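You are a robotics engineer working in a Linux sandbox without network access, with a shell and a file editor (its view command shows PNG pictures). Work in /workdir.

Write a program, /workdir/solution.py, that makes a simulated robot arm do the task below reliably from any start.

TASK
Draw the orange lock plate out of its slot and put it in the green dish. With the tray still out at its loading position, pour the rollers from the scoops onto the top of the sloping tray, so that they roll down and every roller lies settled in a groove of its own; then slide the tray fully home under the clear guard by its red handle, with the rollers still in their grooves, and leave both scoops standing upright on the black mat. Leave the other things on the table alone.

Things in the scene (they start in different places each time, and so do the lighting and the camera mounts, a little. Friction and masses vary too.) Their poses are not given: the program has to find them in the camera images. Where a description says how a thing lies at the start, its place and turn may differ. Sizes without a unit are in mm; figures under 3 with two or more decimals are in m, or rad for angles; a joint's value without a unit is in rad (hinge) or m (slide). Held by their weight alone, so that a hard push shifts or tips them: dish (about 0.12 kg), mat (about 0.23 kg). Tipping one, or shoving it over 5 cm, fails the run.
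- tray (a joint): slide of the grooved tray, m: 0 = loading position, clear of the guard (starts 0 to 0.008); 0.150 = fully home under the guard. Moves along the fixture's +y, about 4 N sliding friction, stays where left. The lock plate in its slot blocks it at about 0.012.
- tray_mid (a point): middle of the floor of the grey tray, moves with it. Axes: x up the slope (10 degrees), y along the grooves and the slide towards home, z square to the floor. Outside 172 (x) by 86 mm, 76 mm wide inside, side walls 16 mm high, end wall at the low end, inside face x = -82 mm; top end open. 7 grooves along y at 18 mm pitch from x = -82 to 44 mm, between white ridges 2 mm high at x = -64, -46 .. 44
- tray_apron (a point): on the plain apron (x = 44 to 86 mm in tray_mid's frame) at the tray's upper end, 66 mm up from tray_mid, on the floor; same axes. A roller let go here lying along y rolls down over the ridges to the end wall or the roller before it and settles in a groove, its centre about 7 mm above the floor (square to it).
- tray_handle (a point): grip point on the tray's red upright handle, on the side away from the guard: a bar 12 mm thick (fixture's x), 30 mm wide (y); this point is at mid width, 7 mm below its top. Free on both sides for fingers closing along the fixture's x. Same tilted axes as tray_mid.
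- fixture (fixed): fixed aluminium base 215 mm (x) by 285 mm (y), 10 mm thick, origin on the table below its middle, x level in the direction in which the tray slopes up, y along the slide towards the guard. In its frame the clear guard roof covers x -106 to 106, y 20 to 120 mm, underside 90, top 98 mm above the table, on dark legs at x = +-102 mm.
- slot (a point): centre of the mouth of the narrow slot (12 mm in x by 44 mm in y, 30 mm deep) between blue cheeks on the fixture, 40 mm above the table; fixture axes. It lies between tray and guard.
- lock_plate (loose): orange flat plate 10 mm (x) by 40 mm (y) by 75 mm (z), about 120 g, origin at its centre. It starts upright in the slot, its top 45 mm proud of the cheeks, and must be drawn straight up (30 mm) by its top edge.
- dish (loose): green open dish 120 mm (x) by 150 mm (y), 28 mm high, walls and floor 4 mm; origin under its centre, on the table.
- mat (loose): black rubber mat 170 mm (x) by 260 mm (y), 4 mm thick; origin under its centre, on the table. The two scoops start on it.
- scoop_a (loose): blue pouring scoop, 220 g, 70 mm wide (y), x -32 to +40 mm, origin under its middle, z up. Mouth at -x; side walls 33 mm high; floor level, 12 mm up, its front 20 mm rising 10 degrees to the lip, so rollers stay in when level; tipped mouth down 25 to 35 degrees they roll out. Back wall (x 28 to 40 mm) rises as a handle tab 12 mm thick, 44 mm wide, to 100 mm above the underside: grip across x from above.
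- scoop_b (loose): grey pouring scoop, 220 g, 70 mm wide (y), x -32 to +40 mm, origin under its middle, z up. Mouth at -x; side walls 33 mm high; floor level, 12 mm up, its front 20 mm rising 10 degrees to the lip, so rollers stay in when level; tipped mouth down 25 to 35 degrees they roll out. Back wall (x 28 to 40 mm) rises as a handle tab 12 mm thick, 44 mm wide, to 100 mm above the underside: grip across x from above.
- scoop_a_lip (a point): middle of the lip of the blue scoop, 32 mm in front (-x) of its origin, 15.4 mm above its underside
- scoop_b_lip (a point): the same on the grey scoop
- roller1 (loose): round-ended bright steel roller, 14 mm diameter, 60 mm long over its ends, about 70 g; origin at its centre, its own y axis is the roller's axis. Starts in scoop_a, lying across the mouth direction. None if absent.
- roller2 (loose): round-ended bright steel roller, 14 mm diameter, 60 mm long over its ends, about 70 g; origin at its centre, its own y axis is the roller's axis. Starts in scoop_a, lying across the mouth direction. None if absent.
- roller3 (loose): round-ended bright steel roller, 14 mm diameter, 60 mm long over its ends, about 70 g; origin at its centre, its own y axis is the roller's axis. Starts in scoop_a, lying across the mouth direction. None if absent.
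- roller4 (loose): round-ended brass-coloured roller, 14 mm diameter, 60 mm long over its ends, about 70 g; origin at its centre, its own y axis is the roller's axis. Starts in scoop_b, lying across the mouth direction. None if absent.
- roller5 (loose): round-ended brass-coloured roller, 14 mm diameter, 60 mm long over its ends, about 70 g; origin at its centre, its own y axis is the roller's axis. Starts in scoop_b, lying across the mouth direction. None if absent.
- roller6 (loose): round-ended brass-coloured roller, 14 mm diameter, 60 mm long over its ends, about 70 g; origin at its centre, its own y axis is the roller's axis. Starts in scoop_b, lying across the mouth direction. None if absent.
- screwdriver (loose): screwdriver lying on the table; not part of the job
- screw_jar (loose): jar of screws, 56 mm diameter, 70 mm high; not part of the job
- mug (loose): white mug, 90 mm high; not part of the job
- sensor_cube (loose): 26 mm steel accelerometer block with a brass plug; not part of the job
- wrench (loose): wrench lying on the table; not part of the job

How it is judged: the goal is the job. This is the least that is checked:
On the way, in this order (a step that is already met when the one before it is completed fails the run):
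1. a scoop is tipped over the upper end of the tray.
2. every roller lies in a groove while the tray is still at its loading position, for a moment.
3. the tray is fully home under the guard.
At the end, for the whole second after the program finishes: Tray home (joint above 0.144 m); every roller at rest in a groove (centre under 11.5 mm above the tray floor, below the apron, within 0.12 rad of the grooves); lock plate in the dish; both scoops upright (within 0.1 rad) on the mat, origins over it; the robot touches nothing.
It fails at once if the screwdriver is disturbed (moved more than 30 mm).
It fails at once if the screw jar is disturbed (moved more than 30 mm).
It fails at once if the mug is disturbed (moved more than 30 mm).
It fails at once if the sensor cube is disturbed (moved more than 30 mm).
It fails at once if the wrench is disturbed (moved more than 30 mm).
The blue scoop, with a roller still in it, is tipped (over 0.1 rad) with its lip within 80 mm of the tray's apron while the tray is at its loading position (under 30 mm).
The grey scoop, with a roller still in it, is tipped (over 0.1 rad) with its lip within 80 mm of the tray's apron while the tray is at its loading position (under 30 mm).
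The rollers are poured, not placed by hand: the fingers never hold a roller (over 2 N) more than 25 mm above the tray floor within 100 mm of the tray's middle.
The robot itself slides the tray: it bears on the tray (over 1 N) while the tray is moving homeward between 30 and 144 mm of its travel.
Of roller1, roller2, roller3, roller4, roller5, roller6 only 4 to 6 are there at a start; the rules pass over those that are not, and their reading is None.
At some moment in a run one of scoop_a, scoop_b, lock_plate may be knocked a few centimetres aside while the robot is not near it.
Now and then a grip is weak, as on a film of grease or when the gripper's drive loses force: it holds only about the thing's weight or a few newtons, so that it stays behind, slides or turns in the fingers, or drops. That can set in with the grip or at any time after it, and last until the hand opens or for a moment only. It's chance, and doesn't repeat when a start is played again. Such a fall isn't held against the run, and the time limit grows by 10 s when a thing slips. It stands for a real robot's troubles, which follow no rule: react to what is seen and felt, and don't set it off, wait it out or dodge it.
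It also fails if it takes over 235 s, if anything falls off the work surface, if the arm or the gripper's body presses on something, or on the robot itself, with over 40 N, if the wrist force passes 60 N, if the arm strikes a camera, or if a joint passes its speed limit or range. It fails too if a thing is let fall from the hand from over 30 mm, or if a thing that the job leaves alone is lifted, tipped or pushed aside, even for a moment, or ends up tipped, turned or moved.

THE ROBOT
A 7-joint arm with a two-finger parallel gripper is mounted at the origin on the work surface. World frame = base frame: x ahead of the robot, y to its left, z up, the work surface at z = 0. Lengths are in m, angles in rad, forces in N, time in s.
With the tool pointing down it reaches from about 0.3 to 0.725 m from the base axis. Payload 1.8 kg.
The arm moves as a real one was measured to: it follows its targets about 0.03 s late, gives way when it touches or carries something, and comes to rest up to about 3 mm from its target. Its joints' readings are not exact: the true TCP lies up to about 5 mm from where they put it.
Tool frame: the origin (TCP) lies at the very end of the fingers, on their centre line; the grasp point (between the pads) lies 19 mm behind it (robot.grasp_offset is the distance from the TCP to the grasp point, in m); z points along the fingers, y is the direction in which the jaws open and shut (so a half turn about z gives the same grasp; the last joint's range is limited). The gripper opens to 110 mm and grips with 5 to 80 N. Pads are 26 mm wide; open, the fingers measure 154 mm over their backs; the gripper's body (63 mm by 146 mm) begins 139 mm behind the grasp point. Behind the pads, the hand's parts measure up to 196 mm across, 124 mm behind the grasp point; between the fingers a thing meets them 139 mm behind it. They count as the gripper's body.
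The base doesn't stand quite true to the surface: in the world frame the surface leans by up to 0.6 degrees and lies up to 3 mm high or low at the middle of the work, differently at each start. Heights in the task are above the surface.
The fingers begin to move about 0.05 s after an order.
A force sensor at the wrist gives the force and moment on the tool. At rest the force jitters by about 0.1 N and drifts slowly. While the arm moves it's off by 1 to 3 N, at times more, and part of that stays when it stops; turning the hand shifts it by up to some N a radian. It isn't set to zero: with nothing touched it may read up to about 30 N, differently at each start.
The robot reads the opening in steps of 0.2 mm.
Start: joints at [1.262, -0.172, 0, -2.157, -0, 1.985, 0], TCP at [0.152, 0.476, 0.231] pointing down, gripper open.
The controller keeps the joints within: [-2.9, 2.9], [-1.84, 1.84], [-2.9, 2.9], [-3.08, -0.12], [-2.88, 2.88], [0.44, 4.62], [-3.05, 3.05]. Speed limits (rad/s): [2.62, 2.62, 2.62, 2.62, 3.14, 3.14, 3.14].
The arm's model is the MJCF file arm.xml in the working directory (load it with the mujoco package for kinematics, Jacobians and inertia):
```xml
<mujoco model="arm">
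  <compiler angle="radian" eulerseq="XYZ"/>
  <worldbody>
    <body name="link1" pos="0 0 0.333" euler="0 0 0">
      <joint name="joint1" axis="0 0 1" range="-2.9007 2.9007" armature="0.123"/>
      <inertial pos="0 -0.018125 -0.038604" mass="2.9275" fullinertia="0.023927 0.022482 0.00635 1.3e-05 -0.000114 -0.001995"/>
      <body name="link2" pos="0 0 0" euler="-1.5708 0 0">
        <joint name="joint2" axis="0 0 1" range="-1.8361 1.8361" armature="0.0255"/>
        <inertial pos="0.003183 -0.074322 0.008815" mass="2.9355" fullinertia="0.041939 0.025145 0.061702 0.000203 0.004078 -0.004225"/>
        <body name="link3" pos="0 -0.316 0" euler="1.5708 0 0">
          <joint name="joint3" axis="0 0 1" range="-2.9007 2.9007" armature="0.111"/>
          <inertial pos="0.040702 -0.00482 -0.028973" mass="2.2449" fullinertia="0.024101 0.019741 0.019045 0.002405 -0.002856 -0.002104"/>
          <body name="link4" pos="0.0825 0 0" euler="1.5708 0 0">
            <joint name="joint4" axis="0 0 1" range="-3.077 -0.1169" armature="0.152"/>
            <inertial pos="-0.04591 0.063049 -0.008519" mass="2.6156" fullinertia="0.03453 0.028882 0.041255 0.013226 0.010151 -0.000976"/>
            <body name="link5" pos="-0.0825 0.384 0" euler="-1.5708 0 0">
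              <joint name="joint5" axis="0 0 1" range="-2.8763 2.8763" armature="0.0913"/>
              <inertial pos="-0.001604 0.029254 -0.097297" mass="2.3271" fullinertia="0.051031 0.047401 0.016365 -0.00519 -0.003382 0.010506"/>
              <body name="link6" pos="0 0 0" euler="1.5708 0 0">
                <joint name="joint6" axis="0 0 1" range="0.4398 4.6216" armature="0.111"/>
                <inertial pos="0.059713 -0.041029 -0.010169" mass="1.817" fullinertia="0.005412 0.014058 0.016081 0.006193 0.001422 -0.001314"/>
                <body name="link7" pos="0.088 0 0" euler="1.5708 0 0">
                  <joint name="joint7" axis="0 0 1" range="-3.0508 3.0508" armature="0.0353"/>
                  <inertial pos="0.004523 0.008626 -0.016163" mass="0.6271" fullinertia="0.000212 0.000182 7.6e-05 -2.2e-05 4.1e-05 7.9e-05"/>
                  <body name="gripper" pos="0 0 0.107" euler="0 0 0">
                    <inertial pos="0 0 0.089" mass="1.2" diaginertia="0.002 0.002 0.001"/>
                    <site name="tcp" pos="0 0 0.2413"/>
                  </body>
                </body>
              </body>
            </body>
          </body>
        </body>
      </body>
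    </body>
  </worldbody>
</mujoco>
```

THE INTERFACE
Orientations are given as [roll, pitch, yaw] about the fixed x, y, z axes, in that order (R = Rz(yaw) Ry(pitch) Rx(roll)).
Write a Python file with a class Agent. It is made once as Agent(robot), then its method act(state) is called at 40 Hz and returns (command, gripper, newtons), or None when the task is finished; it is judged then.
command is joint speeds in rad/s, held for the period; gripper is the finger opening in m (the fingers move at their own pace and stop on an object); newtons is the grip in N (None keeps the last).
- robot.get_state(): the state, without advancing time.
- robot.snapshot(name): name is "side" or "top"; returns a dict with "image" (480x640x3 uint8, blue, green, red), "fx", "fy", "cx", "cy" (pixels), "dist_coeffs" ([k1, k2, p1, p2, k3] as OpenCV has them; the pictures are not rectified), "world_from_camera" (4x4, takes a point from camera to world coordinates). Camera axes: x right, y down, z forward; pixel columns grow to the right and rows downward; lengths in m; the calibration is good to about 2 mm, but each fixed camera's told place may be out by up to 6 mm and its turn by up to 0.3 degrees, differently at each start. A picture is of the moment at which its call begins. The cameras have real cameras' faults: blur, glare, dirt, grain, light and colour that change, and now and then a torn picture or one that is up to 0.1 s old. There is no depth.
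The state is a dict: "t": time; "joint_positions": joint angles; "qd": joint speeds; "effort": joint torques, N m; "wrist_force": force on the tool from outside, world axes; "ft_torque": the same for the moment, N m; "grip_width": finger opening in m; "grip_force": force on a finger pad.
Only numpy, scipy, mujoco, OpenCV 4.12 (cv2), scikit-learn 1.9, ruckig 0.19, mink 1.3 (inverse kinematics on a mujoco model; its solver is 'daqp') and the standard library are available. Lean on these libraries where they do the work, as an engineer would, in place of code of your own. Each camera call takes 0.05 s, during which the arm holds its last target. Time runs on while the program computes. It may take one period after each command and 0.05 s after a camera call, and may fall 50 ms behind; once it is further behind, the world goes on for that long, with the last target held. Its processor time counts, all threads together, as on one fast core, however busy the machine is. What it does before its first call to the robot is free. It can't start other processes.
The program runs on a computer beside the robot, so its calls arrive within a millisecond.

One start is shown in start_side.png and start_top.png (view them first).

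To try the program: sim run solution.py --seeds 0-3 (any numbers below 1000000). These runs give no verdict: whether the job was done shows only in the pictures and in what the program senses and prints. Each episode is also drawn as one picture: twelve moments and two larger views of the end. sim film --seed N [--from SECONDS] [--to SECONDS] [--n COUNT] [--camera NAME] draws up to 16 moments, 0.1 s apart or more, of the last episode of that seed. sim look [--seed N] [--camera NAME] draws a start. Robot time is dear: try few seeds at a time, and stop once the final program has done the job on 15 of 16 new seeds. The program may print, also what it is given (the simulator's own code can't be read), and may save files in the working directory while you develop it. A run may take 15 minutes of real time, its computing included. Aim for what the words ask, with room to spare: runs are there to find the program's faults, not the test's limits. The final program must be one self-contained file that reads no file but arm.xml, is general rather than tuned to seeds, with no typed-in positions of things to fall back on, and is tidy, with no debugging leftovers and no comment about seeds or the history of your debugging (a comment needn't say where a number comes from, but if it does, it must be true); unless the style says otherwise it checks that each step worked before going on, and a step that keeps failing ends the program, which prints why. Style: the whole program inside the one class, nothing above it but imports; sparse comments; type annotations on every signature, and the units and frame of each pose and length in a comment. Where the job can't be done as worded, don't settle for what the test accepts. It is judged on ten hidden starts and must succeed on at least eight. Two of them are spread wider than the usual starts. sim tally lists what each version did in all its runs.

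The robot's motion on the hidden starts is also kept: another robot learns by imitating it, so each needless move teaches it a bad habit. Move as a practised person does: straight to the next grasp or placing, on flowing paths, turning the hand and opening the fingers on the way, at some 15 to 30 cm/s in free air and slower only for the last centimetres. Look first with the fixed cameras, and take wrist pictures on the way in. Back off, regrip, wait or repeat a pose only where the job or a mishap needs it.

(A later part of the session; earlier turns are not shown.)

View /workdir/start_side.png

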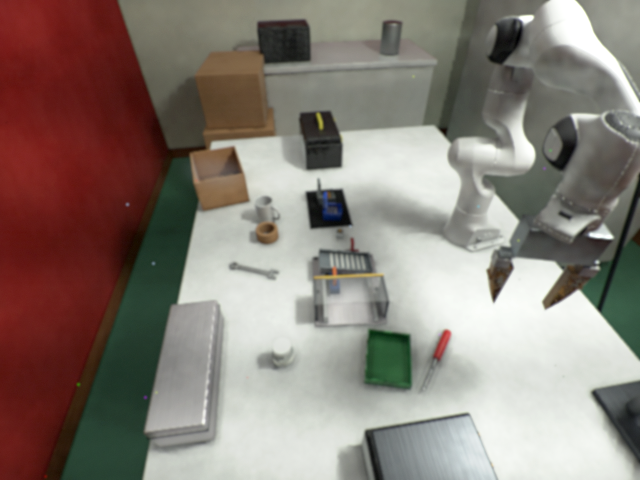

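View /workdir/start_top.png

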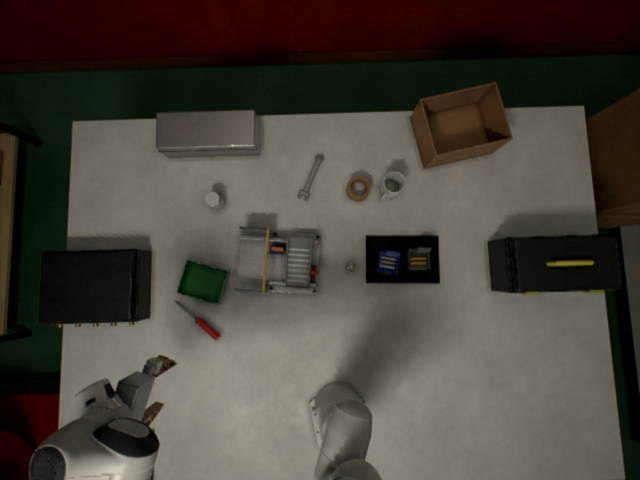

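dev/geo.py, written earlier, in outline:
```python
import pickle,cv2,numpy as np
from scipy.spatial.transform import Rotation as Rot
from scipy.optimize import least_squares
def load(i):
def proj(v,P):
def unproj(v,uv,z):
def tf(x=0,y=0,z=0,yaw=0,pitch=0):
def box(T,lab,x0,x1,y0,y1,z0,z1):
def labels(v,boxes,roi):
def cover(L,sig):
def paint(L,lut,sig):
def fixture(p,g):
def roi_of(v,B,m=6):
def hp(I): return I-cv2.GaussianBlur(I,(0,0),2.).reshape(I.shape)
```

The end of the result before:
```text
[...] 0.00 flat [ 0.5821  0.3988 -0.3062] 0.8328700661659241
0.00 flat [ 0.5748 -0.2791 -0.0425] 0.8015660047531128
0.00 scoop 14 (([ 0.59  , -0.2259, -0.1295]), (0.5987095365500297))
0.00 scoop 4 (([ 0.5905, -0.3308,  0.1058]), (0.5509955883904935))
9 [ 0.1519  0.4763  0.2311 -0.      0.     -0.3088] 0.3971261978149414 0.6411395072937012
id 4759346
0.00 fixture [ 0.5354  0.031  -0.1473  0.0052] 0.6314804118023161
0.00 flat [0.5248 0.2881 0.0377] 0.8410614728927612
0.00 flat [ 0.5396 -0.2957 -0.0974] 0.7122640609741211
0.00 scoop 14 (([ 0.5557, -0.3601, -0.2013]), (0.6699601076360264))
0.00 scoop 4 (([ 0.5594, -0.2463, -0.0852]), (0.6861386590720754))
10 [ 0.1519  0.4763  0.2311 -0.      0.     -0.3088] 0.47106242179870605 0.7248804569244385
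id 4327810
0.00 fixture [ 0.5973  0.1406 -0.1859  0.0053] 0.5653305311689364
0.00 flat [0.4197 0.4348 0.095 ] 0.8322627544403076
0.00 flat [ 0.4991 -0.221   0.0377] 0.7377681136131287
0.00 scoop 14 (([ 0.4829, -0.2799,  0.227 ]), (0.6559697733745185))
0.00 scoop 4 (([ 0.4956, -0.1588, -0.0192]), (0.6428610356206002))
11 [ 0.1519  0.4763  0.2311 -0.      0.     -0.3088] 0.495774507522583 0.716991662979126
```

```bash
cd /workdir; time sim run dev/run.py --seeds 5; ls -R pics . | head -50
```

```text
seed 5: ran (37.68 s, 0.62 s of it while the program computed)
  peaks (forces smoothed over 0.04 s; joint_speed as a share of its limit): {'wrist_N': 12.3, 'joint_speed': 0.48}
  printed:
    id 4408323
    0.00 fixture [ 0.5313  0.1142 -0.0918  0.0022] 0.6230711289175263
    0.90 flat [ 0.5593  0.3991 -0.0446] 0.7422094941139221
    1.23 flat [ 0.4631 -0.2328 -0.0186] 0.8145694732666016
    1.43 scoop 14 (([ 0.448 , -0.2849, -0.015 ]), (0.6554070866611537))
    1.57 scoop 4 (([ 0.4636, -0.1731,  0.0337]), (0.645167542578809))
    3.55 at plate [ 0.0006  0.001  -0.0029  0.0024 -0.001  -0.001 ]
    4.08 grip 0.007869000000000001 39.982337821456895 [-1.2684  0.3121  4.6382]
    4.08 bias [-0.0011  0.0001  0.    ]
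    6.92 dish True [-0.0001 -0.001   0.0049 -0.0019 -0.0009  0.0006]
    9.97 again (([ 0.4618, -0.1644, -0.2364]), (0.07816456485367185))
    10.55 at scoop [ 0.0003  0.     -0.0023 -0.0002 -0.001  -0.0012]
    10.82 grip 0.009882 59.94449263327397 [ 0.2683 -1.1118  2.3953]
    18.95 mat True [ 0.001   0.0003  0.0006 -0.0004 -0.0025  0.    ]
    20.45 again (([ 0.4503, -0.28  , -0.2639]), (0.25952705215464156))
    21.05 at scoop [ 0.0001 -0.0003 -0.0024 -0.0008  0.0001 -0.0003]
    21.32 grip 0.009882 59.95793754172155 [ 0.7445 -0.7717  1.8896]
    30.20 mat True [ 0.0005 -0.0001  0.0005 -0.001  -0.002  -0.0002]
    33.05 grip 0.009699 40.006123969797045 [-1.1895 -0.097   2.1026]
    35.20 home True [-0.0005  0.1489  0.0019] 0.1478089141413588
seed 5 drawn, picture: /workdir/pics/film_13_5.png
1 run
.:
arm.xml
dev
pics
start_side.png
start_top.png

./dev:
all_side.png
all_top.png
fit.pkl
fit.png
fitg.py
geo.py
grab.py
log_4408323.pkl
mk.sh
p_dev.py
p_head.py
p_job.py
p_mot.py
p_vis.py
run.py
s0.pkl
s1.pkl
s10.pkl
s11.pkl
s2.pkl
s3.pkl
s4.pkl
s5.pkl
s6.pkl
s7.pkl
s8.pkl
s9.pkl
tv.py
v.py
z_side.png
z_top.png

./pics:
film_13_5.png

pics:
film_13_5.png

real	0m57.513s
user	0m0.040s
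sys	0m0.012s
```

View /workdir/pics/film_13_5.png

```bash
cd /workdir/dev; python -c "import matplotlib" ; cat > show.py <<'E'
import pickle,sys,cv2,numpy as np
from geo import proj
L=pickle.load(open(f'log_{sys.argv[1]}.pkl','rb')); f=L['vars']['fixture']
o=[]
for name,t,h,tip,top,side in L['shots']:
    if len(sys.argv)>2 and name not in sys.argv[2:]: continue
    c=h[:3] if name in('hover',) else np.array([f[0]+.09*np.sin(f[2])+.03,f[1]-.09*np.cos(f[2]),.06])
    if name=='hover': c=np.r_[c[:2],.08]
    r=[]
    for v in (top,side):
        u,w=proj(v,c).round().astype(int); m=v['image'][w-40:w+40,u-40:u+40].astype(float)
        m=np.clip((m/np.percentile(m,98))**.8*255,0,255).astype(np.uint8); r.append(cv2.resize(m,None,fx=4,fy=4,interpolation=cv2.INTER_CUBIC))
    r=np.hstack(r); cv2.putText(r,f'{name} {t:.1f}',(4,16),0,.6,(0,0,255),2); o.append(r)
while len(o)%3: o.append(o[0]*0)
cv2.imwrite('show.png',np.vstack([np.hstack(o[i:i+3]) for i in range(0,len(o),3)]))
E
cat > plot.py <<'E'
import pickle,sys,cv2,numpy as np
L=pickle.load(open(f'log_{sys.argv[1]}.pkl','rb')); R=L['rows']
t0,t1=(float(sys.argv[2]),float(sys.argv[3])) if len(sys.argv)>2 else (0,999)
R=[r for r in R if t0<=r['t']<=t1]; g=lambda k:np.array([r[k] for r in R]); t=g('t')
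P=[('force',g('wrist_force')-g('wrist_force')[0]),('torque',g('ft_torque')-g('ft_torque')[0]),('err mm',np.clip((g('hand')-g('target'))[:,:3]*1e3,-12,12)),('z',g('hand')[:,2:3]),('grip',np.c_[g('grip_width')*1e3,g('grip_force')]),('trim',g('trim'))]
W,H=1700,200; I=np.full((H*len(P),W,3),255,np.uint8); X=lambda x:(60+(x-t[0])/(t[-1]-t[0])*(W-70))
for k,(n,Y) in enumerate(P):
    lo,hi=Y.min(),Y.max()+1e-9; y=lambda v:k*H+H-10-(v-lo)/(hi-lo)*(H-20)
    for v in np.linspace(lo,hi,5): cv2.line(I,(60,int(y(v))),(W,int(y(v))),(225,)*3); cv2.putText(I,f'{v:.3g}',(0,int(y(v))+4),0,.4,(0,0,0))
    for s in np.arange(np.ceil(t[0]),t[-1],1 if t[-1]-t[0]>5 else .25): cv2.line(I,(int(X(s)),k*H),(int(X(s)),k*H+H),(225,)*3); cv2.putText(I,f'{s:g}',(int(X(s)),k*H+H-1),0,.35,(0,0,0))
    for j in range(Y.shape[1]): cv2.polylines(I,[np.int32(np.c_[X(t),y(Y[:,j])])],0,[(0,0,255),(0,160,0),(255,0,0),(0,0,0),(200,0,200),(0,200,200),(200,200,0)][j])
    cv2.putText(I,n,(70,k*H+15),0,.6,(0,0,0))
cv2.imwrite('plot.png',I)
E
python show.py 4408323; python plot.py 4408323
```

View /workdir/dev/show.png

View /workdir/dev/plot.png

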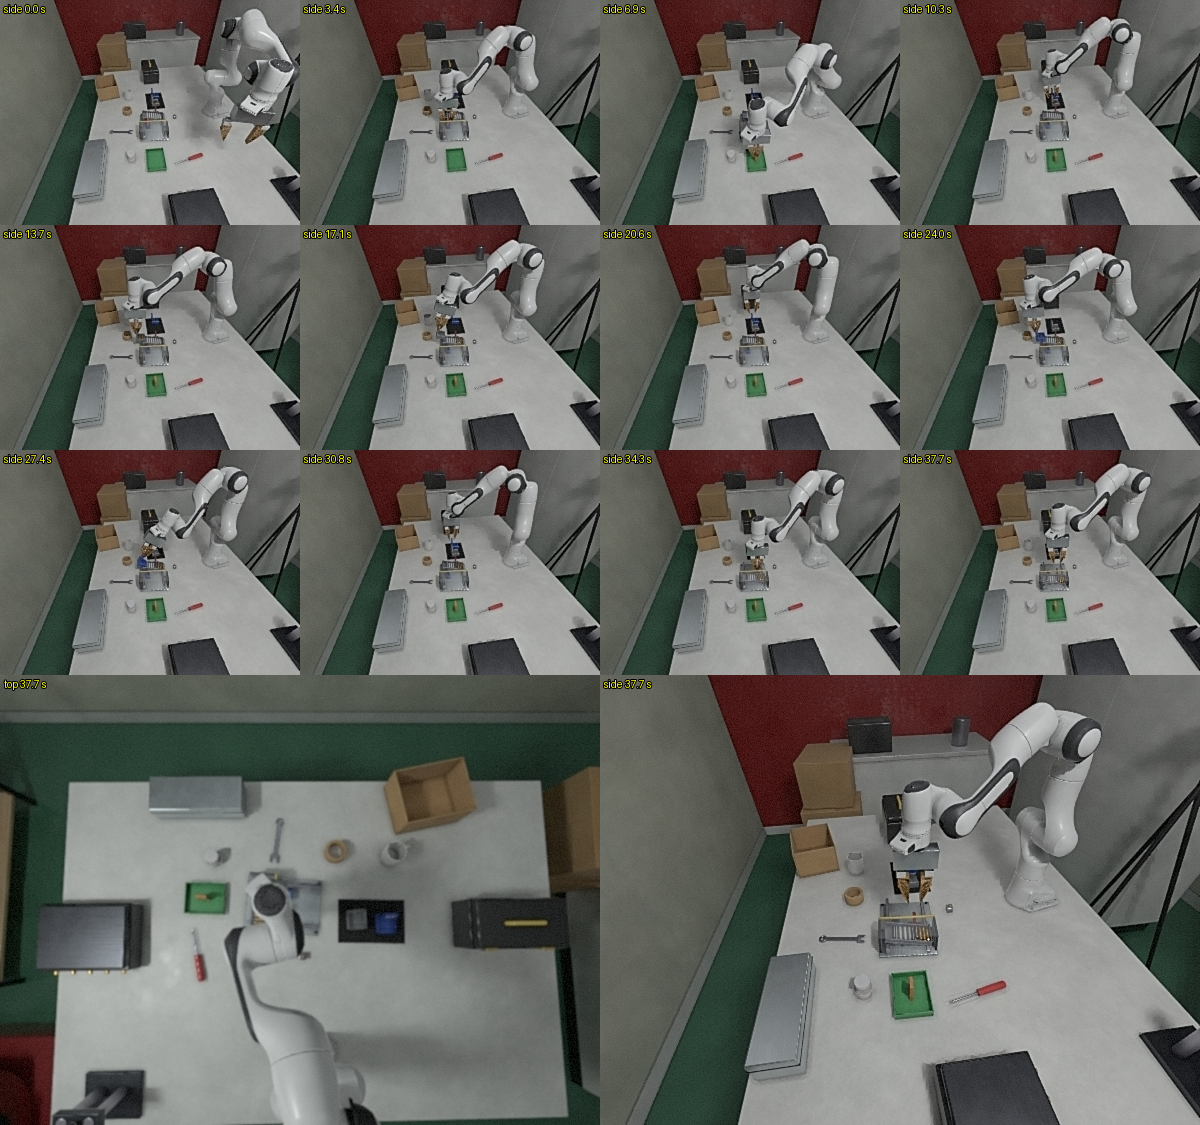

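```text
Traceback (most recent call last):
  File "<string>", line 1, in <module>
    import matplotlib
ModuleNotFoundError: No module named 'matplotlib'
```

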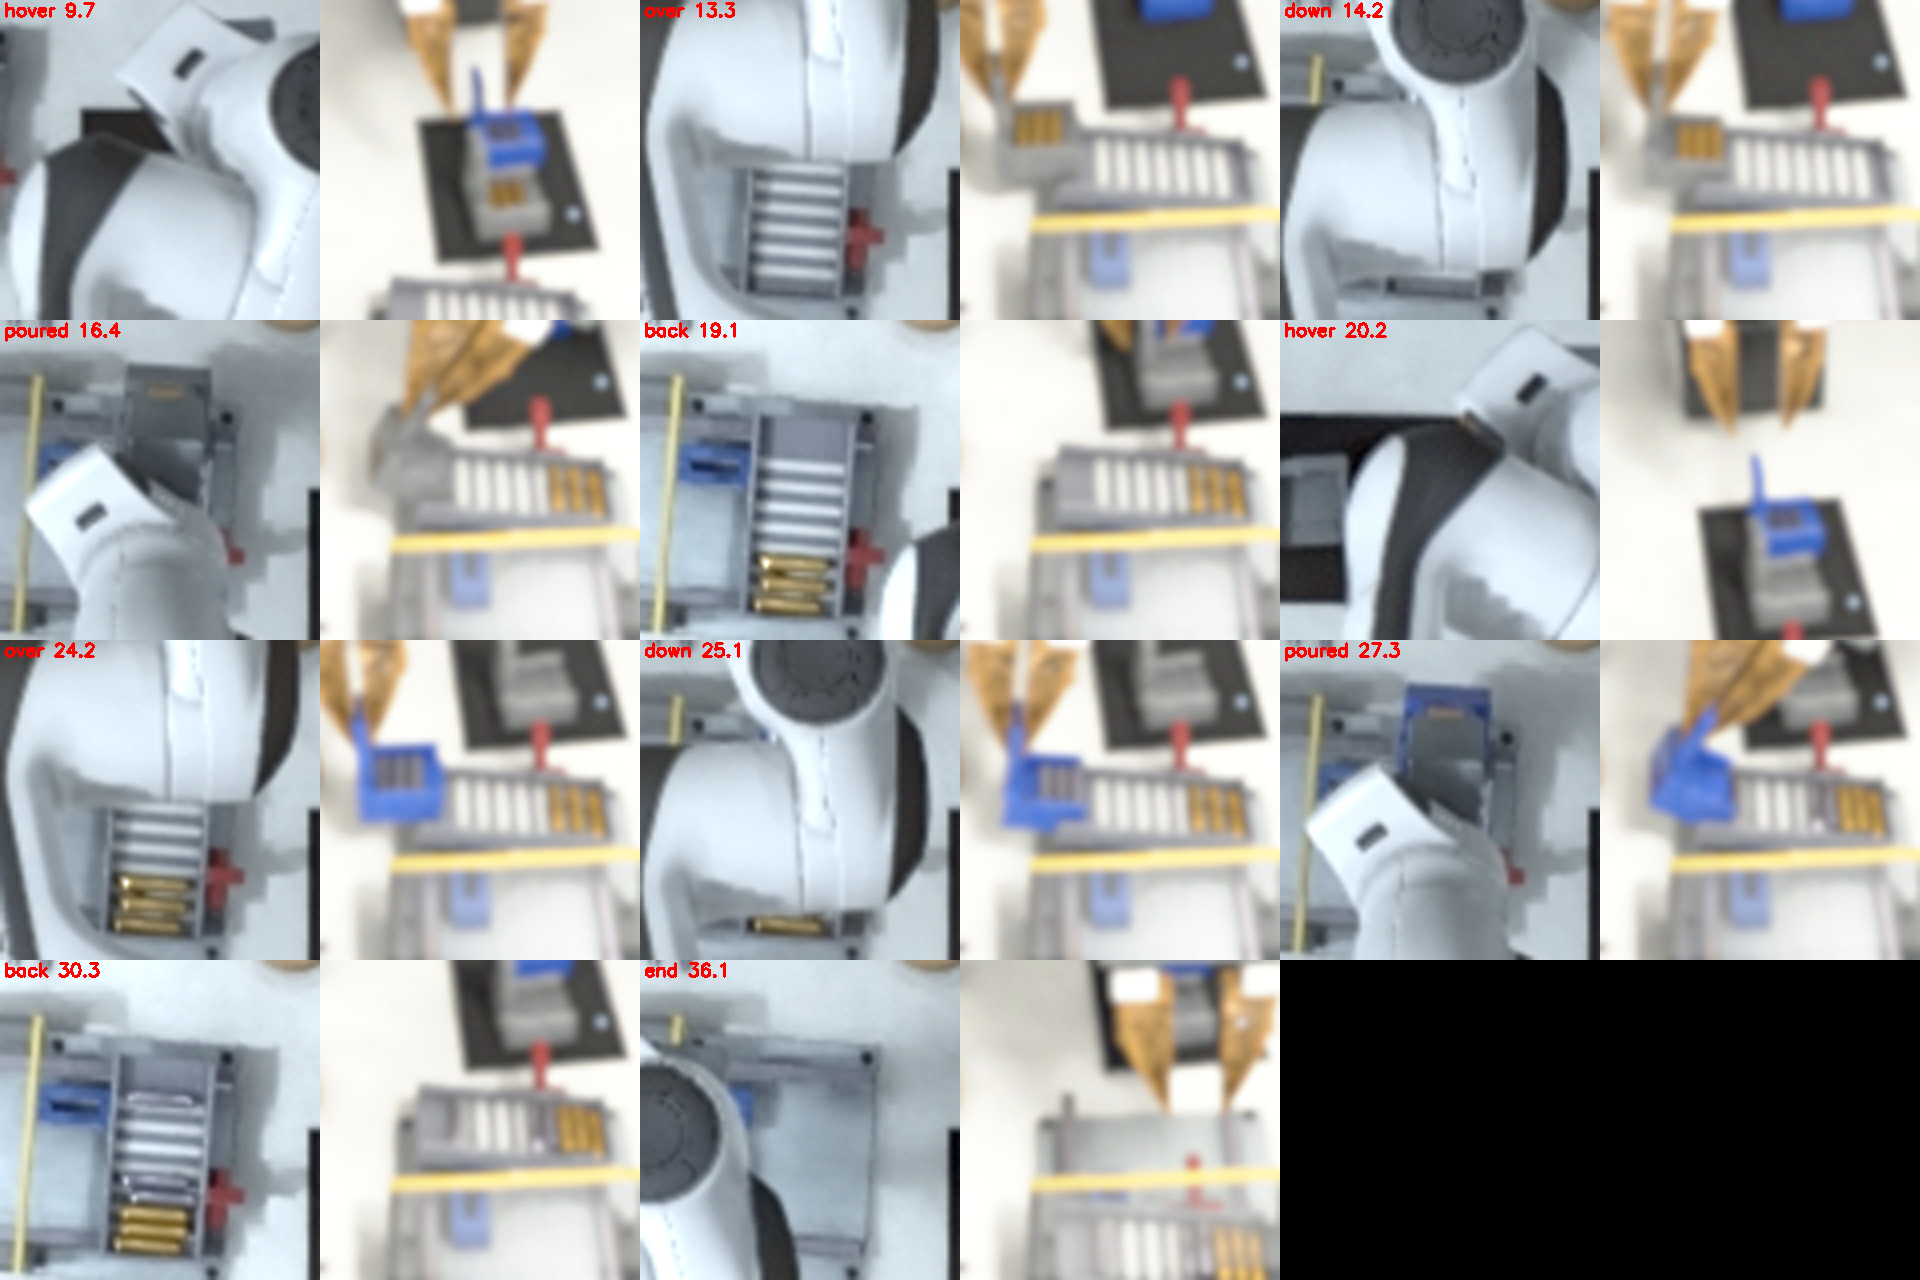

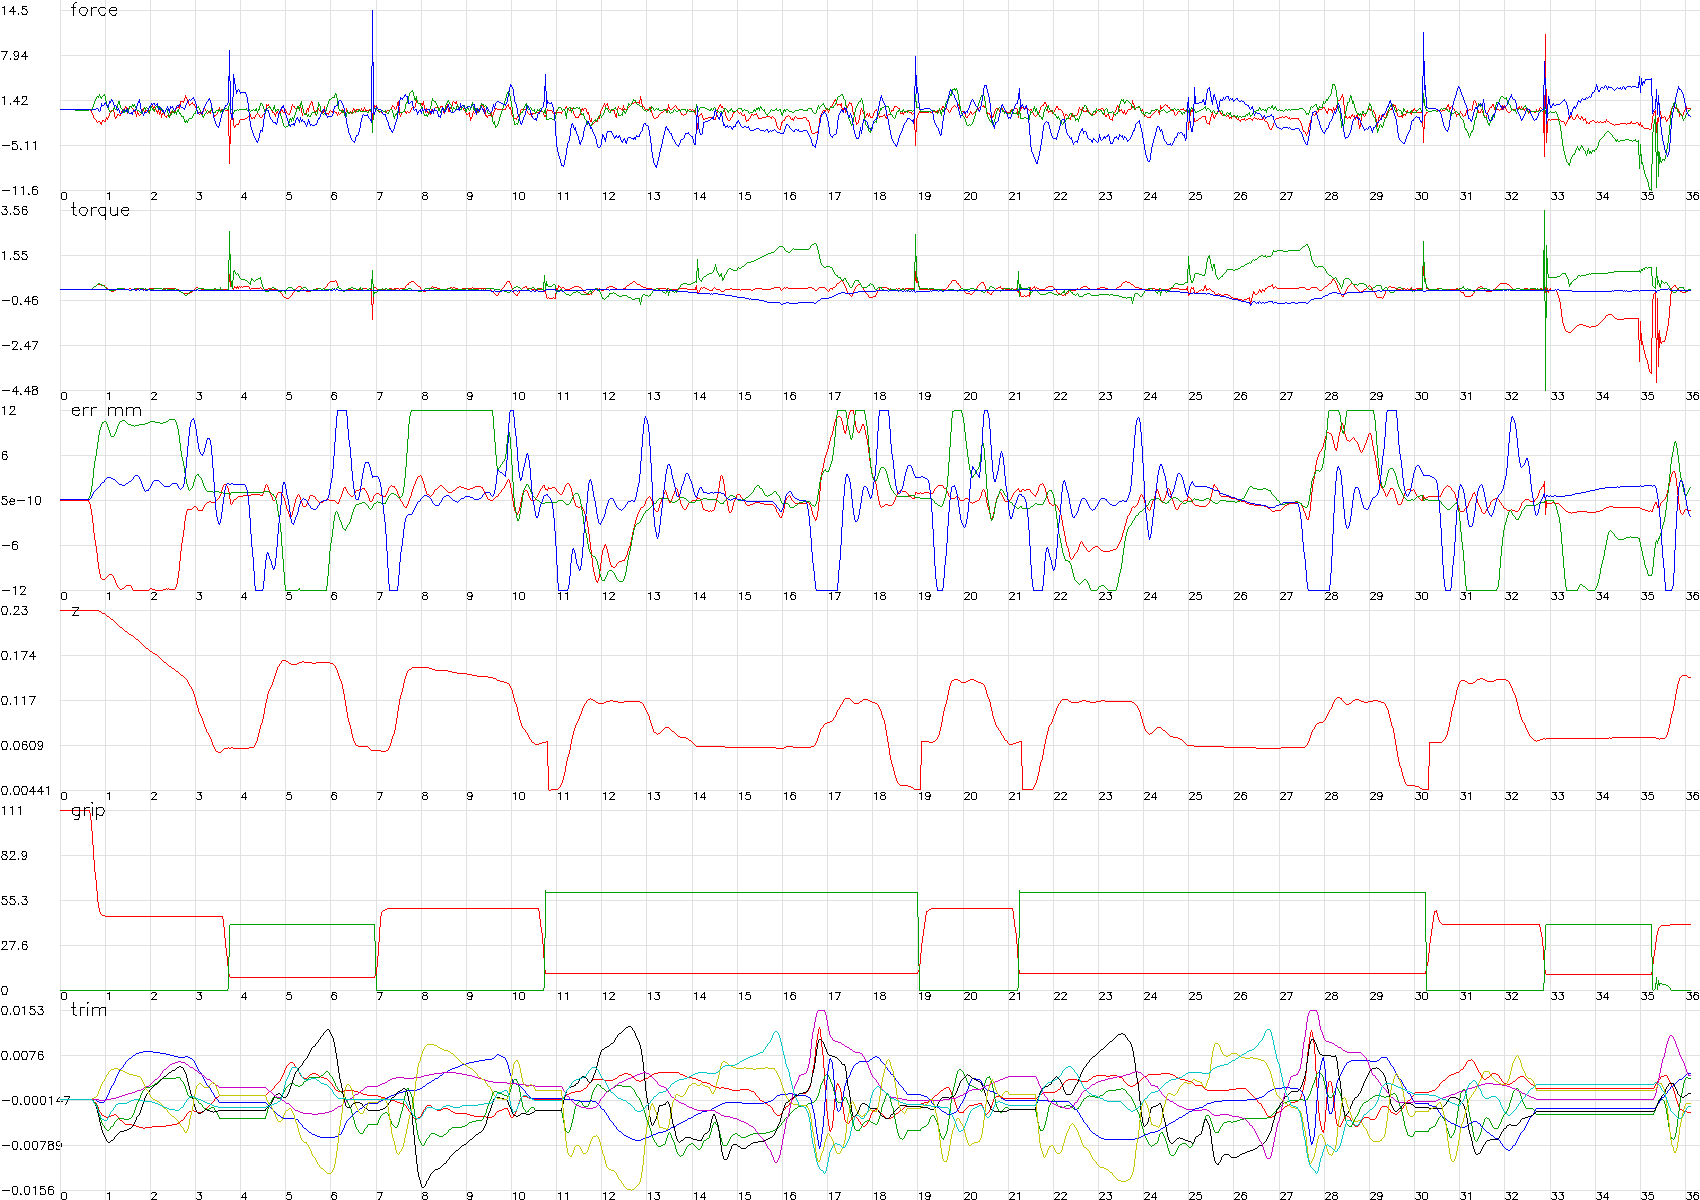

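```bash
cd /workdir/dev; cat > tray.py <<'E'
import pickle,sys,cv2,numpy as np
from geo import proj,tf
def rect(v,f,z=.009,k=4,slide=None):
    T=tf(f[0],f[1],0,f[2])@tf(0,-.09+(f[3] if slide is None else slide),.043,0,-np.radians(10))
    x,y=np.meshgrid(np.arange(-95,95,1/k),np.arange(50,-50,-1/k)); P=np.stack([x/1e3,y/1e3,x*0+z],-1)@T[:3,:3].T+T[:3,3]
    m=cv2.remap(v['image'].astype(np.float32),proj(v,P).astype(np.float32),None,cv2.INTER_CUBIC)
    m=np.clip(m/np.percentile(m,98)*240,0,255).astype(np.uint8)
    for r in [-82]+list(range(-64,45,18)):
        for a,b in((0,10*k),(90*k,100*k)): cv2.line(m,((r+95)*k,a),((r+95)*k,b),(0,0,255),1)
    return m
if __name__=='__main__':
    o=[]; k=4 if len(sys.argv)<3 else 2
    for id in sys.argv[1:]:
        L=pickle.load(open(f'log_{id}.pkl','rb')); f=L['vars']['fixture']
        S=[s for s in L['shots'] if s[0]=='back']
        r=[rect(s[4],f,k=k) for s in S[:1]+S[-1:]] or [np.zeros((100*k,190*k,3),np.uint8)]*2; r=np.hstack(r); cv2.putText(r,id,(4,14),0,.5,(0,255,255),1); o.append(r)
    if len(o)>1:
        if len(o)%2: o.append(o[0]*0)
        o=[np.hstack(o[i:i+2]) for i in range(0,len(o),2)]
    cv2.imwrite('tray.png',np.vstack(o))
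E
python tray.py 4408323; cd ..; sim film --seed 5 --from 25.1 --to 26.7 --n 16 --camera side
```

View /workdir/dev/tray.png

```text
picture: /workdir/pics/part_0_5.png
```

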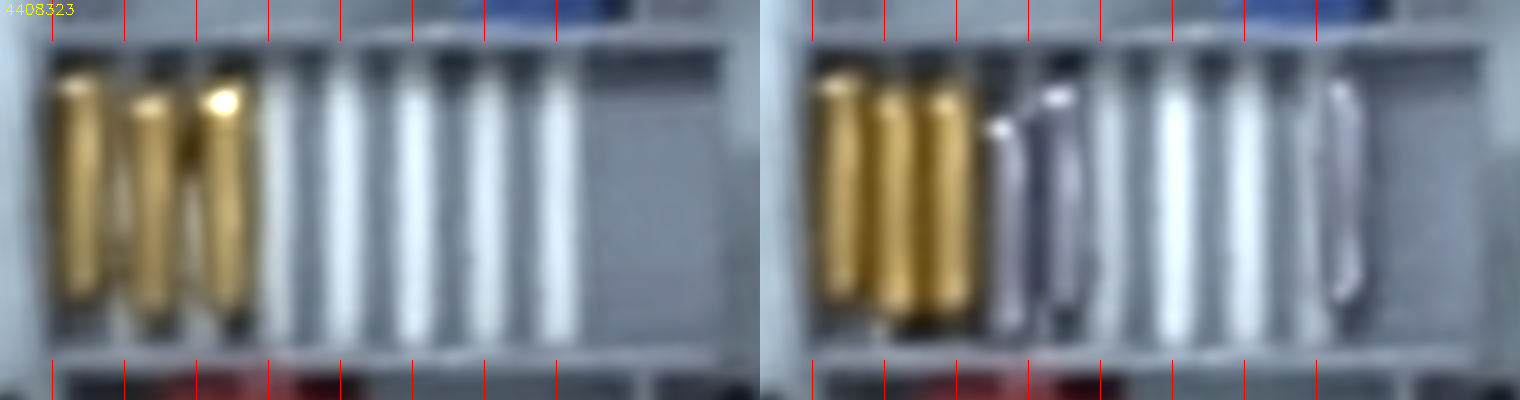

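View /workdir/pics/part_0_5.png

```bash
cd /workdir/dev; python plot.py 4408323 23.5 28; cat > rep.py <<'E'
import mujoco,numpy as np
from multiprocessing import Pool
S=np.radians(10)
def build(P):
    r=P['r']; ridge=''.join(f'<geom type="capsule" size="{r}" fromto="{x/1e3} -.036 {.002-r} {x/1e3} .036 {.002-r}"/>' for x in range(-64,45,18))
    rol=''.join(f'<body pos="{1+i*.1} 0 .007"><freejoint/><geom type="capsule" size=".007 .023" euler="1.5708 0 0" mass=".07" condim="{P["cd"]}" friction="{P["mu"]} .002 {P["roll"]}" priority="1"/></body>' for i in range(6))
    return mujoco.MjModel.from_xml_string(f'''<mujoco><compiler angle="radian"/><option timestep=".001" cone="elliptic" impratio="5" integrator="implicitfast"/><default><geom solref="{P['tc']} 1" solimp=".95 .99 .001"/></default><worldbody><geom type="plane" size="3 3 .1"/>
<body pos="0 0 .1" euler="0 {-S} 0"><geom type="box" size=".086 .043 .003" pos="0 0 -.003"/><geom type="box" size=".086 .0025 .008" pos="0 .0405 .008"/><geom type="box" size=".086 .0025 .008" pos="0 -.0405 .008"/><geom type="box" size=".002 .043 .008" pos="-.084 0 .008"/>{ridge}</body>
<body name="s"><joint type="slide" axis="1 0 0" armature="100"/><joint type="slide" axis="0 1 0" armature="100"/><joint type="slide" axis="0 0 1" armature="100"/><joint axis="0 0 1" armature="10"/><joint axis="0 -1 0" armature="10"/>
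<geom type="box" size=".026 .035 .006" pos=".046 0 .006"/><geom type="box" size=".0102 .032 .002" pos=".0097 0 .01173" euler="0 {S} 0"/><geom type="box" size=".002 .032 .006" pos=".002 0 .006"/><geom type="box" size=".036 .0015 .0165" pos=".036 .0335 .0165"/><geom type="box" size=".036 .0015 .0165" pos=".036 -.0335 .0165"/><geom type="box" size=".006 .035 .03" pos=".066 0 .03"/></body>{rol}</worldbody></mujoco>''')
RT=np.array([[np.cos(S),0,-np.sin(S)],[0,1,0],[np.sin(S),0,np.cos(S)]]); O=np.array([0,0,.1])
def trial(a):
    P,plan,seed,counts=a; rng=np.random.default_rng(seed); P=dict(P); P['mu']*=rng.uniform(.75,1.25); m=build(P); d=mujoco.MjData(m); k=0; out=[]
    ex,ey=rng.normal(0,.0015),rng.uniform(-.002,.002)
    for pi,n in enumerate(counts):
        K=np.array(plan[pi] if isinstance(plan,tuple) else plan,float); t=np.arange(0,K[-1,0]+1.2,.001)  # t, x mm, z mm, tilt deg
        from scipy.ndimage import gaussian_filter1d as gf
        X=np.stack([gf(np.interp(t,K[:,0],K[:,j]),50) for j in(1,2,3)],1)
        p=np.c_[X[:,0]/1e3+ex,X[:,0]*0+ey,X[:,1]/1e3]@RT.T+O; p[:,0]+=.0003*np.sin(20*t+rng.uniform(0,6))
        Q=np.c_[p,t*0+rng.normal(0,.008),np.radians(X[:,2])]; V=np.gradient(Q,.001,axis=0)
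        for i in range(n):
            d.qpos[5+7*k:12+7*k]=[*(p[0]+[.052-.0145*i,rng.uniform(-.0015,.0015),.0192]),1,0,0,0]; d.qvel[5+6*k:11+6*k]=0; k+=1
        for i in range(len(t)):
            d.qpos[:5]=Q[i]; d.qvel[:5]=V[i]; mujoco.mj_step(m,d)
        pos=(d.xpos[3:3+k]-O)@RT*1e3; sk=np.abs(d.xmat[3:3+k].reshape(-1,3,3)[:,0,1]); out.append(np.sort(pos[:,0]).round())
    ok=(pos[:,0]<44).all() and (pos[:,2]<11.5).all() and (pos[:,2]>5).all() and (sk<.12).all()
    own=ok and (pos[:,2]<7.6).all()
    return ok,own,(pos[:,0]>=44).any(),out
P0=dict(r=.004,cd=6,mu=.4,roll=.00005,tc=.005)
def std(x=62,z=3,rate=17,end=31,pre=8): return [[0,x,z+20,0],[.9,x,z,pre],[1.,x,z,pre],[1+(end-pre)/rate,x,z,end]]
def ev(pool,P,plan,n=24,counts=(3,3),show=0):
    R=pool.map(trial,[(P,plan,s,counts) for s in range(n)])
    for r in R[:show]: print('    ',*r[3])
    return 'ok %d own %d apron %d / %d'%(*np.sum([r[:3] for r in R],0),n)
if __name__=='__main__':
  with Pool(4) as pool:
    for ch in [{},{'tc':.01},{'mu':.2},{'mu':.7},{'roll':.0002},{'cd':3},{'r':.002}]:
        print(ch,ev(pool,P0|ch,std(),12,show=3))
E
time OMP_NUM_THREADS=1 python rep.py
```

View /workdir/dev/plot.png

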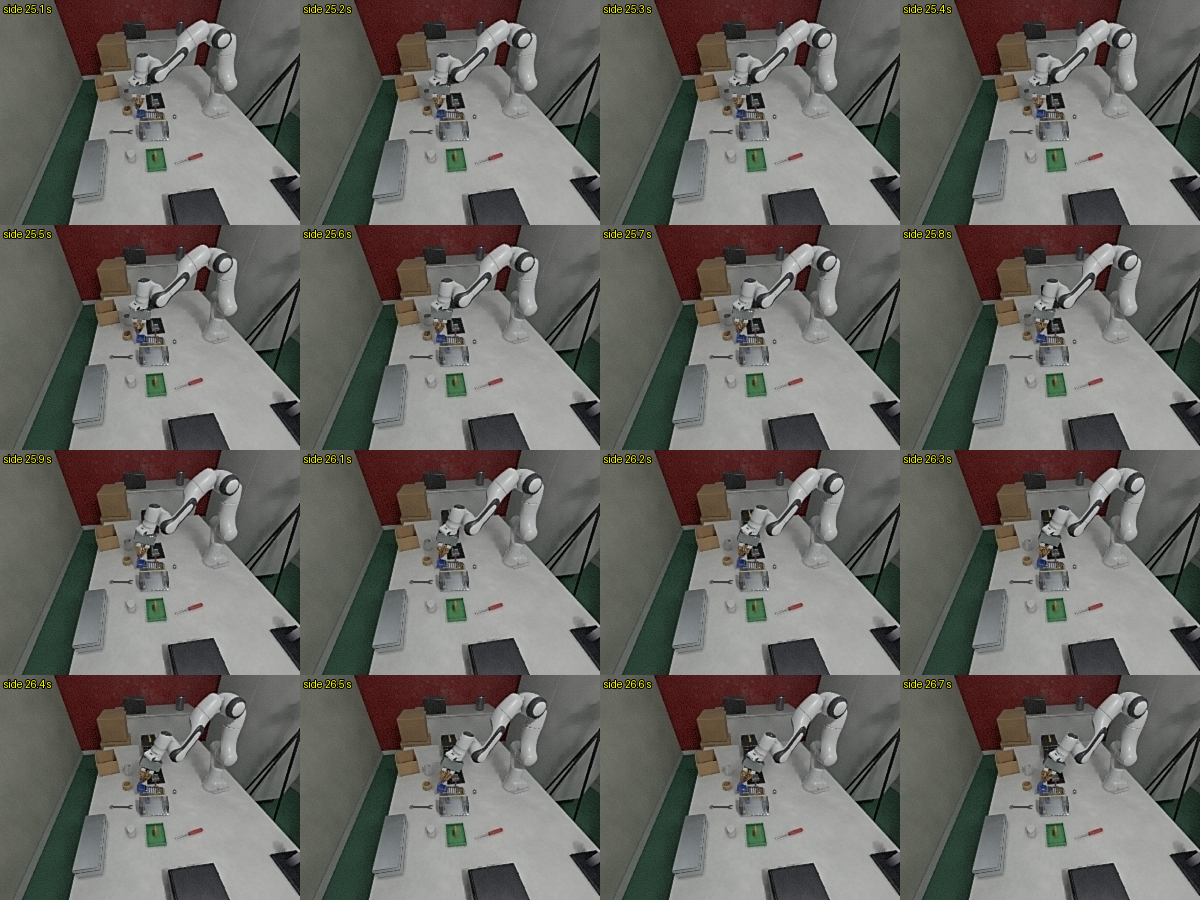

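```text
     [-75. -60. -46.] [-75. -61. -48. -34. -20.  -4.]
     [-75. -58.  50.] [-75. -58. -40. -23.  32.  50.]
     [-75. -57. -40.] [-75. -61. -47. -34. -20.  -4.]
{} ok 6 own 0 apron 6 / 12
     [-75. -61. -48.] [-75. -61. -48. -34. -20.  -4.]
     [-75. -58.  50.] [-75. -58. -40. -22.  33.  50.]
     [-75. -58. -40.] [-75. -61. -48. -34. -20.  -4.]
{'tc': 0.01} ok 9 own 0 apron 3 / 12
     [-75. -61. -47.] [-75. -62. -48. -35. -21.  50.]
     [-75. -58.  50.] [-75. -61. -48. -34. -20.  50.]
     [-75. -61. -47.] [-75. -61. -48. -34. -20.  -4.]
{'mu': 0.2} ok 6 own 0 apron 6 / 12
     [-75. -61. -47.] [-75. -61. -48. -34. -20.  -4.]
     [-75. -57.  34.] [-75. -57. -39.  16.  33.  51.]
     [-75. -61. -47.] [-75. -61. -48. -34. -20.  -3.]
{'mu': 0.7} ok 7 own 0 apron 5 / 12
     [-75. -60. -46.] [-75. -61. -48. -34. -20.  -4.]
     [-75. -58.  50.] [-75. -58. -40. -22.  32.  50.]
     [-75. -60. -46.] [-75. -61. -48. -34. -20.  -4.]
{'roll': 0.0002} ok 8 own 0 apron 4 / 12
     [-75. -55. -27.] [-75. -55. -27.  -5.   9.  23.]
     [-75. -48.  51.] [-75. -48. -33.  -5.  32.  50.]
     [-74. -58. -41.] [-74. -60. -46. -32. -18.  -2.]
{'cd': 3} ok 5 own 0 apron 6 / 12
     [-75. -58.  50.] [-75. -58. -40.  31.  42.  53.]
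     [-75. -58.  50.] [-75. -58. -40.  31.  42.  54.]
     [-75. -58.  50.] [-75. -58. -40. -22.  32.  50.]
{'r': 0.002} ok 5 own 0 apron 7 / 12

real	0m18.783s
user	1m6.048s
sys	0m0.220s
```

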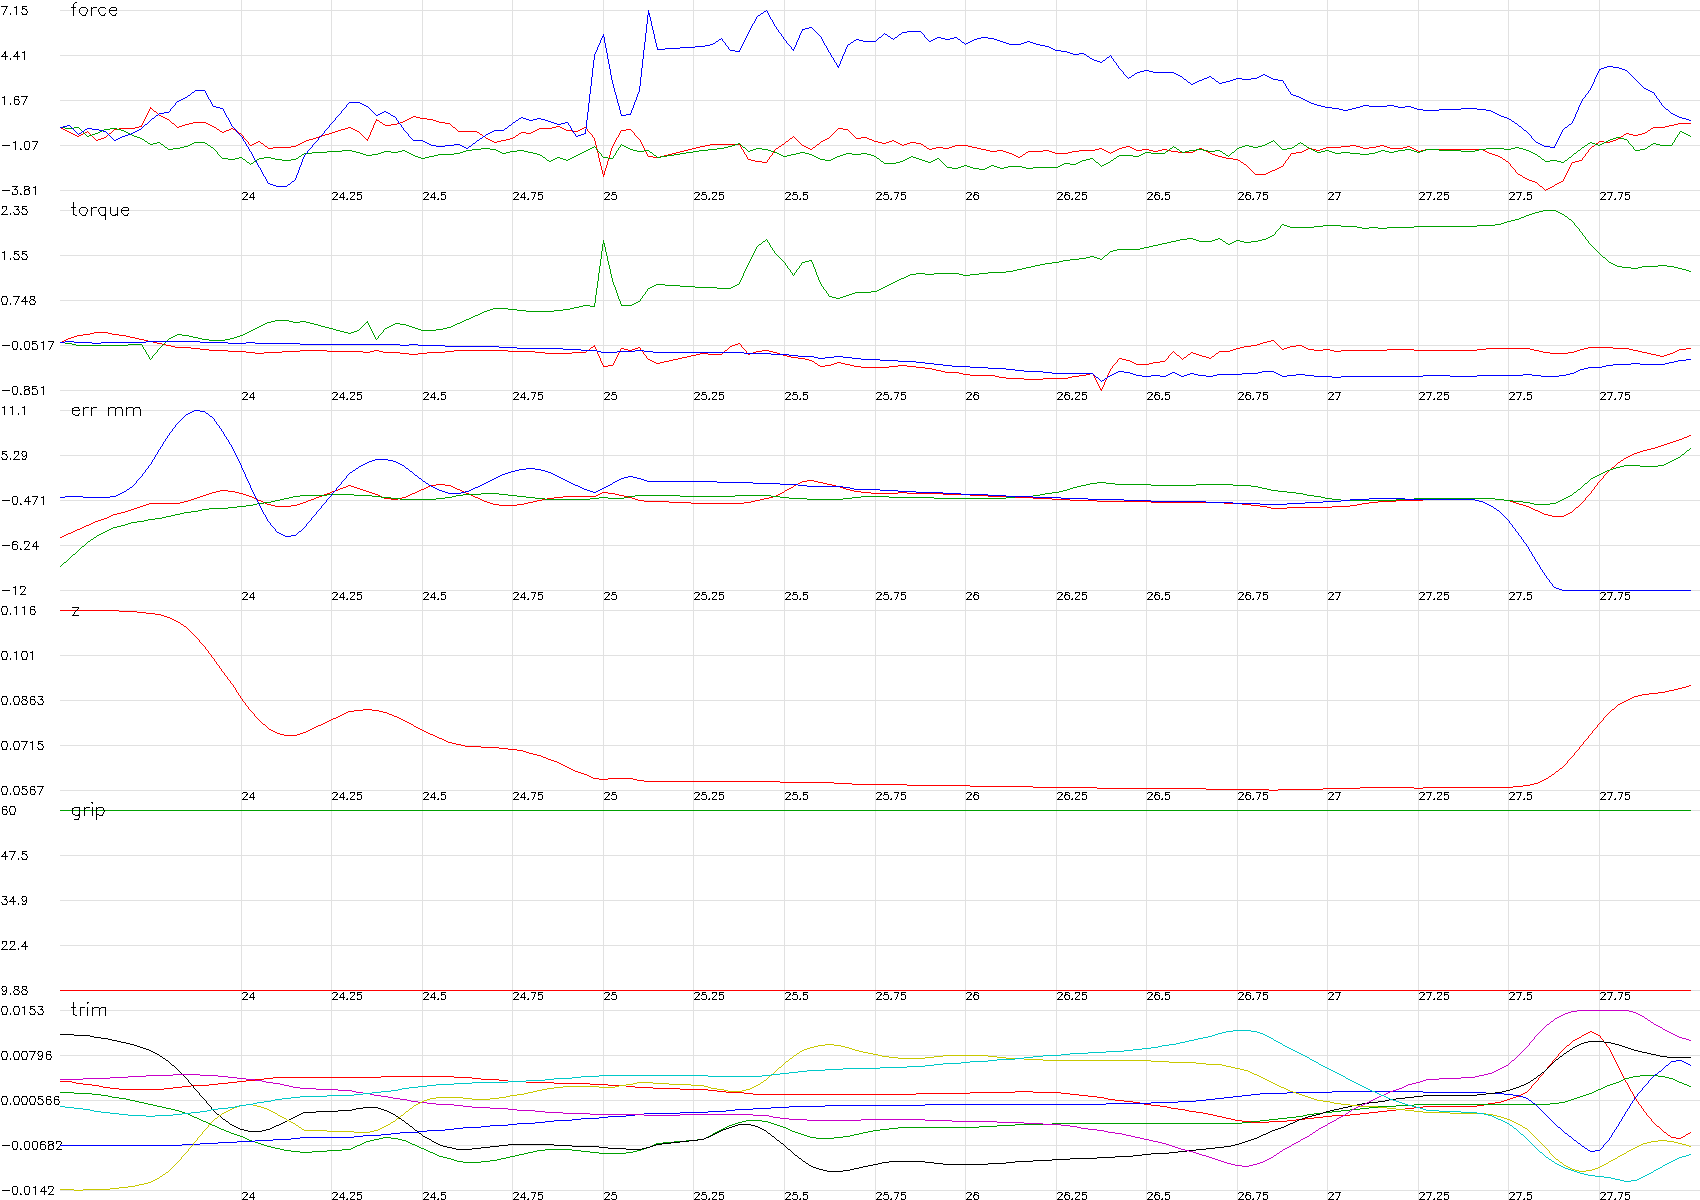

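```bash
cd /workdir/dev; cat > rep2.py <<'E'
from rep import *
with Pool(4) as pool:
    for x in (30,40,50,70,78):
      for z in (1,10):
        print(x,z,' | '.join(f'{rate}: '+ev(pool,P0,std(x,z+(2 if x<50 else 0),rate,end=25),16) for rate in (3,8,17,35)),flush=True)
E
time OMP_NUM_THREADS=1 python rep2.py
```

```text
30 1 3: ok 15 own 5 apron 0 / 16 | 8: ok 13 own 0 apron 0 / 16 | 17: ok 12 own 5 apron 0 / 16 | 35: ok 7 own 0 apron 0 / 16
30 10 3: ok 16 own 4 apron 0 / 16 | 8: ok 13 own 0 apron 0 / 16 | 17: ok 14 own 1 apron 0 / 16 | 35: ok 13 own 0 apron 0 / 16
40 1 3: ok 16 own 5 apron 0 / 16 | 8: ok 16 own 0 apron 0 / 16 | 17: ok 16 own 0 apron 0 / 16 | 35: ok 15 own 0 apron 0 / 16
40 10 3: ok 16 own 6 apron 0 / 16 | 8: ok 16 own 0 apron 0 / 16 | 17: ok 11 own 1 apron 0 / 16 | 35: ok 6 own 2 apron 0 / 16
50 1 3: ok 14 own 3 apron 0 / 16 | 8: ok 15 own 3 apron 0 / 16 | 17: ok 13 own 2 apron 1 / 16 | 35: ok 13 own 2 apron 1 / 16
50 10 3: ok 16 own 7 apron 0 / 16 | 8: ok 16 own 2 apron 0 / 16 | 17: ok 9 own 4 apron 4 / 16 | 35: ok 9 own 1 apron 3 / 16
70 1 3: ok 16 own 10 apron 0 / 16 | 8: ok 14 own 0 apron 2 / 16 | 17: ok 11 own 0 apron 5 / 16 | 35: ok 1 own 0 apron 15 / 16
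70 10 3: ok 12 own 5 apron 4 / 16 | 8: ok 8 own 0 apron 8 / 16 | 17: ok 2 own 1 apron 14 / 16 | 35: ok 1 own 0 apron 14 / 16
78 1 3: ok 16 own 9 apron 0 / 16 | 8: ok 16 own 0 apron 0 / 16 | 17: ok 16 own 0 apron 0 / 16 | 35: ok 12 own 2 apron 3 / 16
78 10 3: ok 16 own 9 apron 0 / 16 | 8: ok 16 own 0 apron 0 / 16 | 17: ok 15 own 0 apron 1 / 16 | 35: ok 3 own 0 apron 13 / 16

real	3m12.928s
user	11m14.904s
sys	0m0.346s
```

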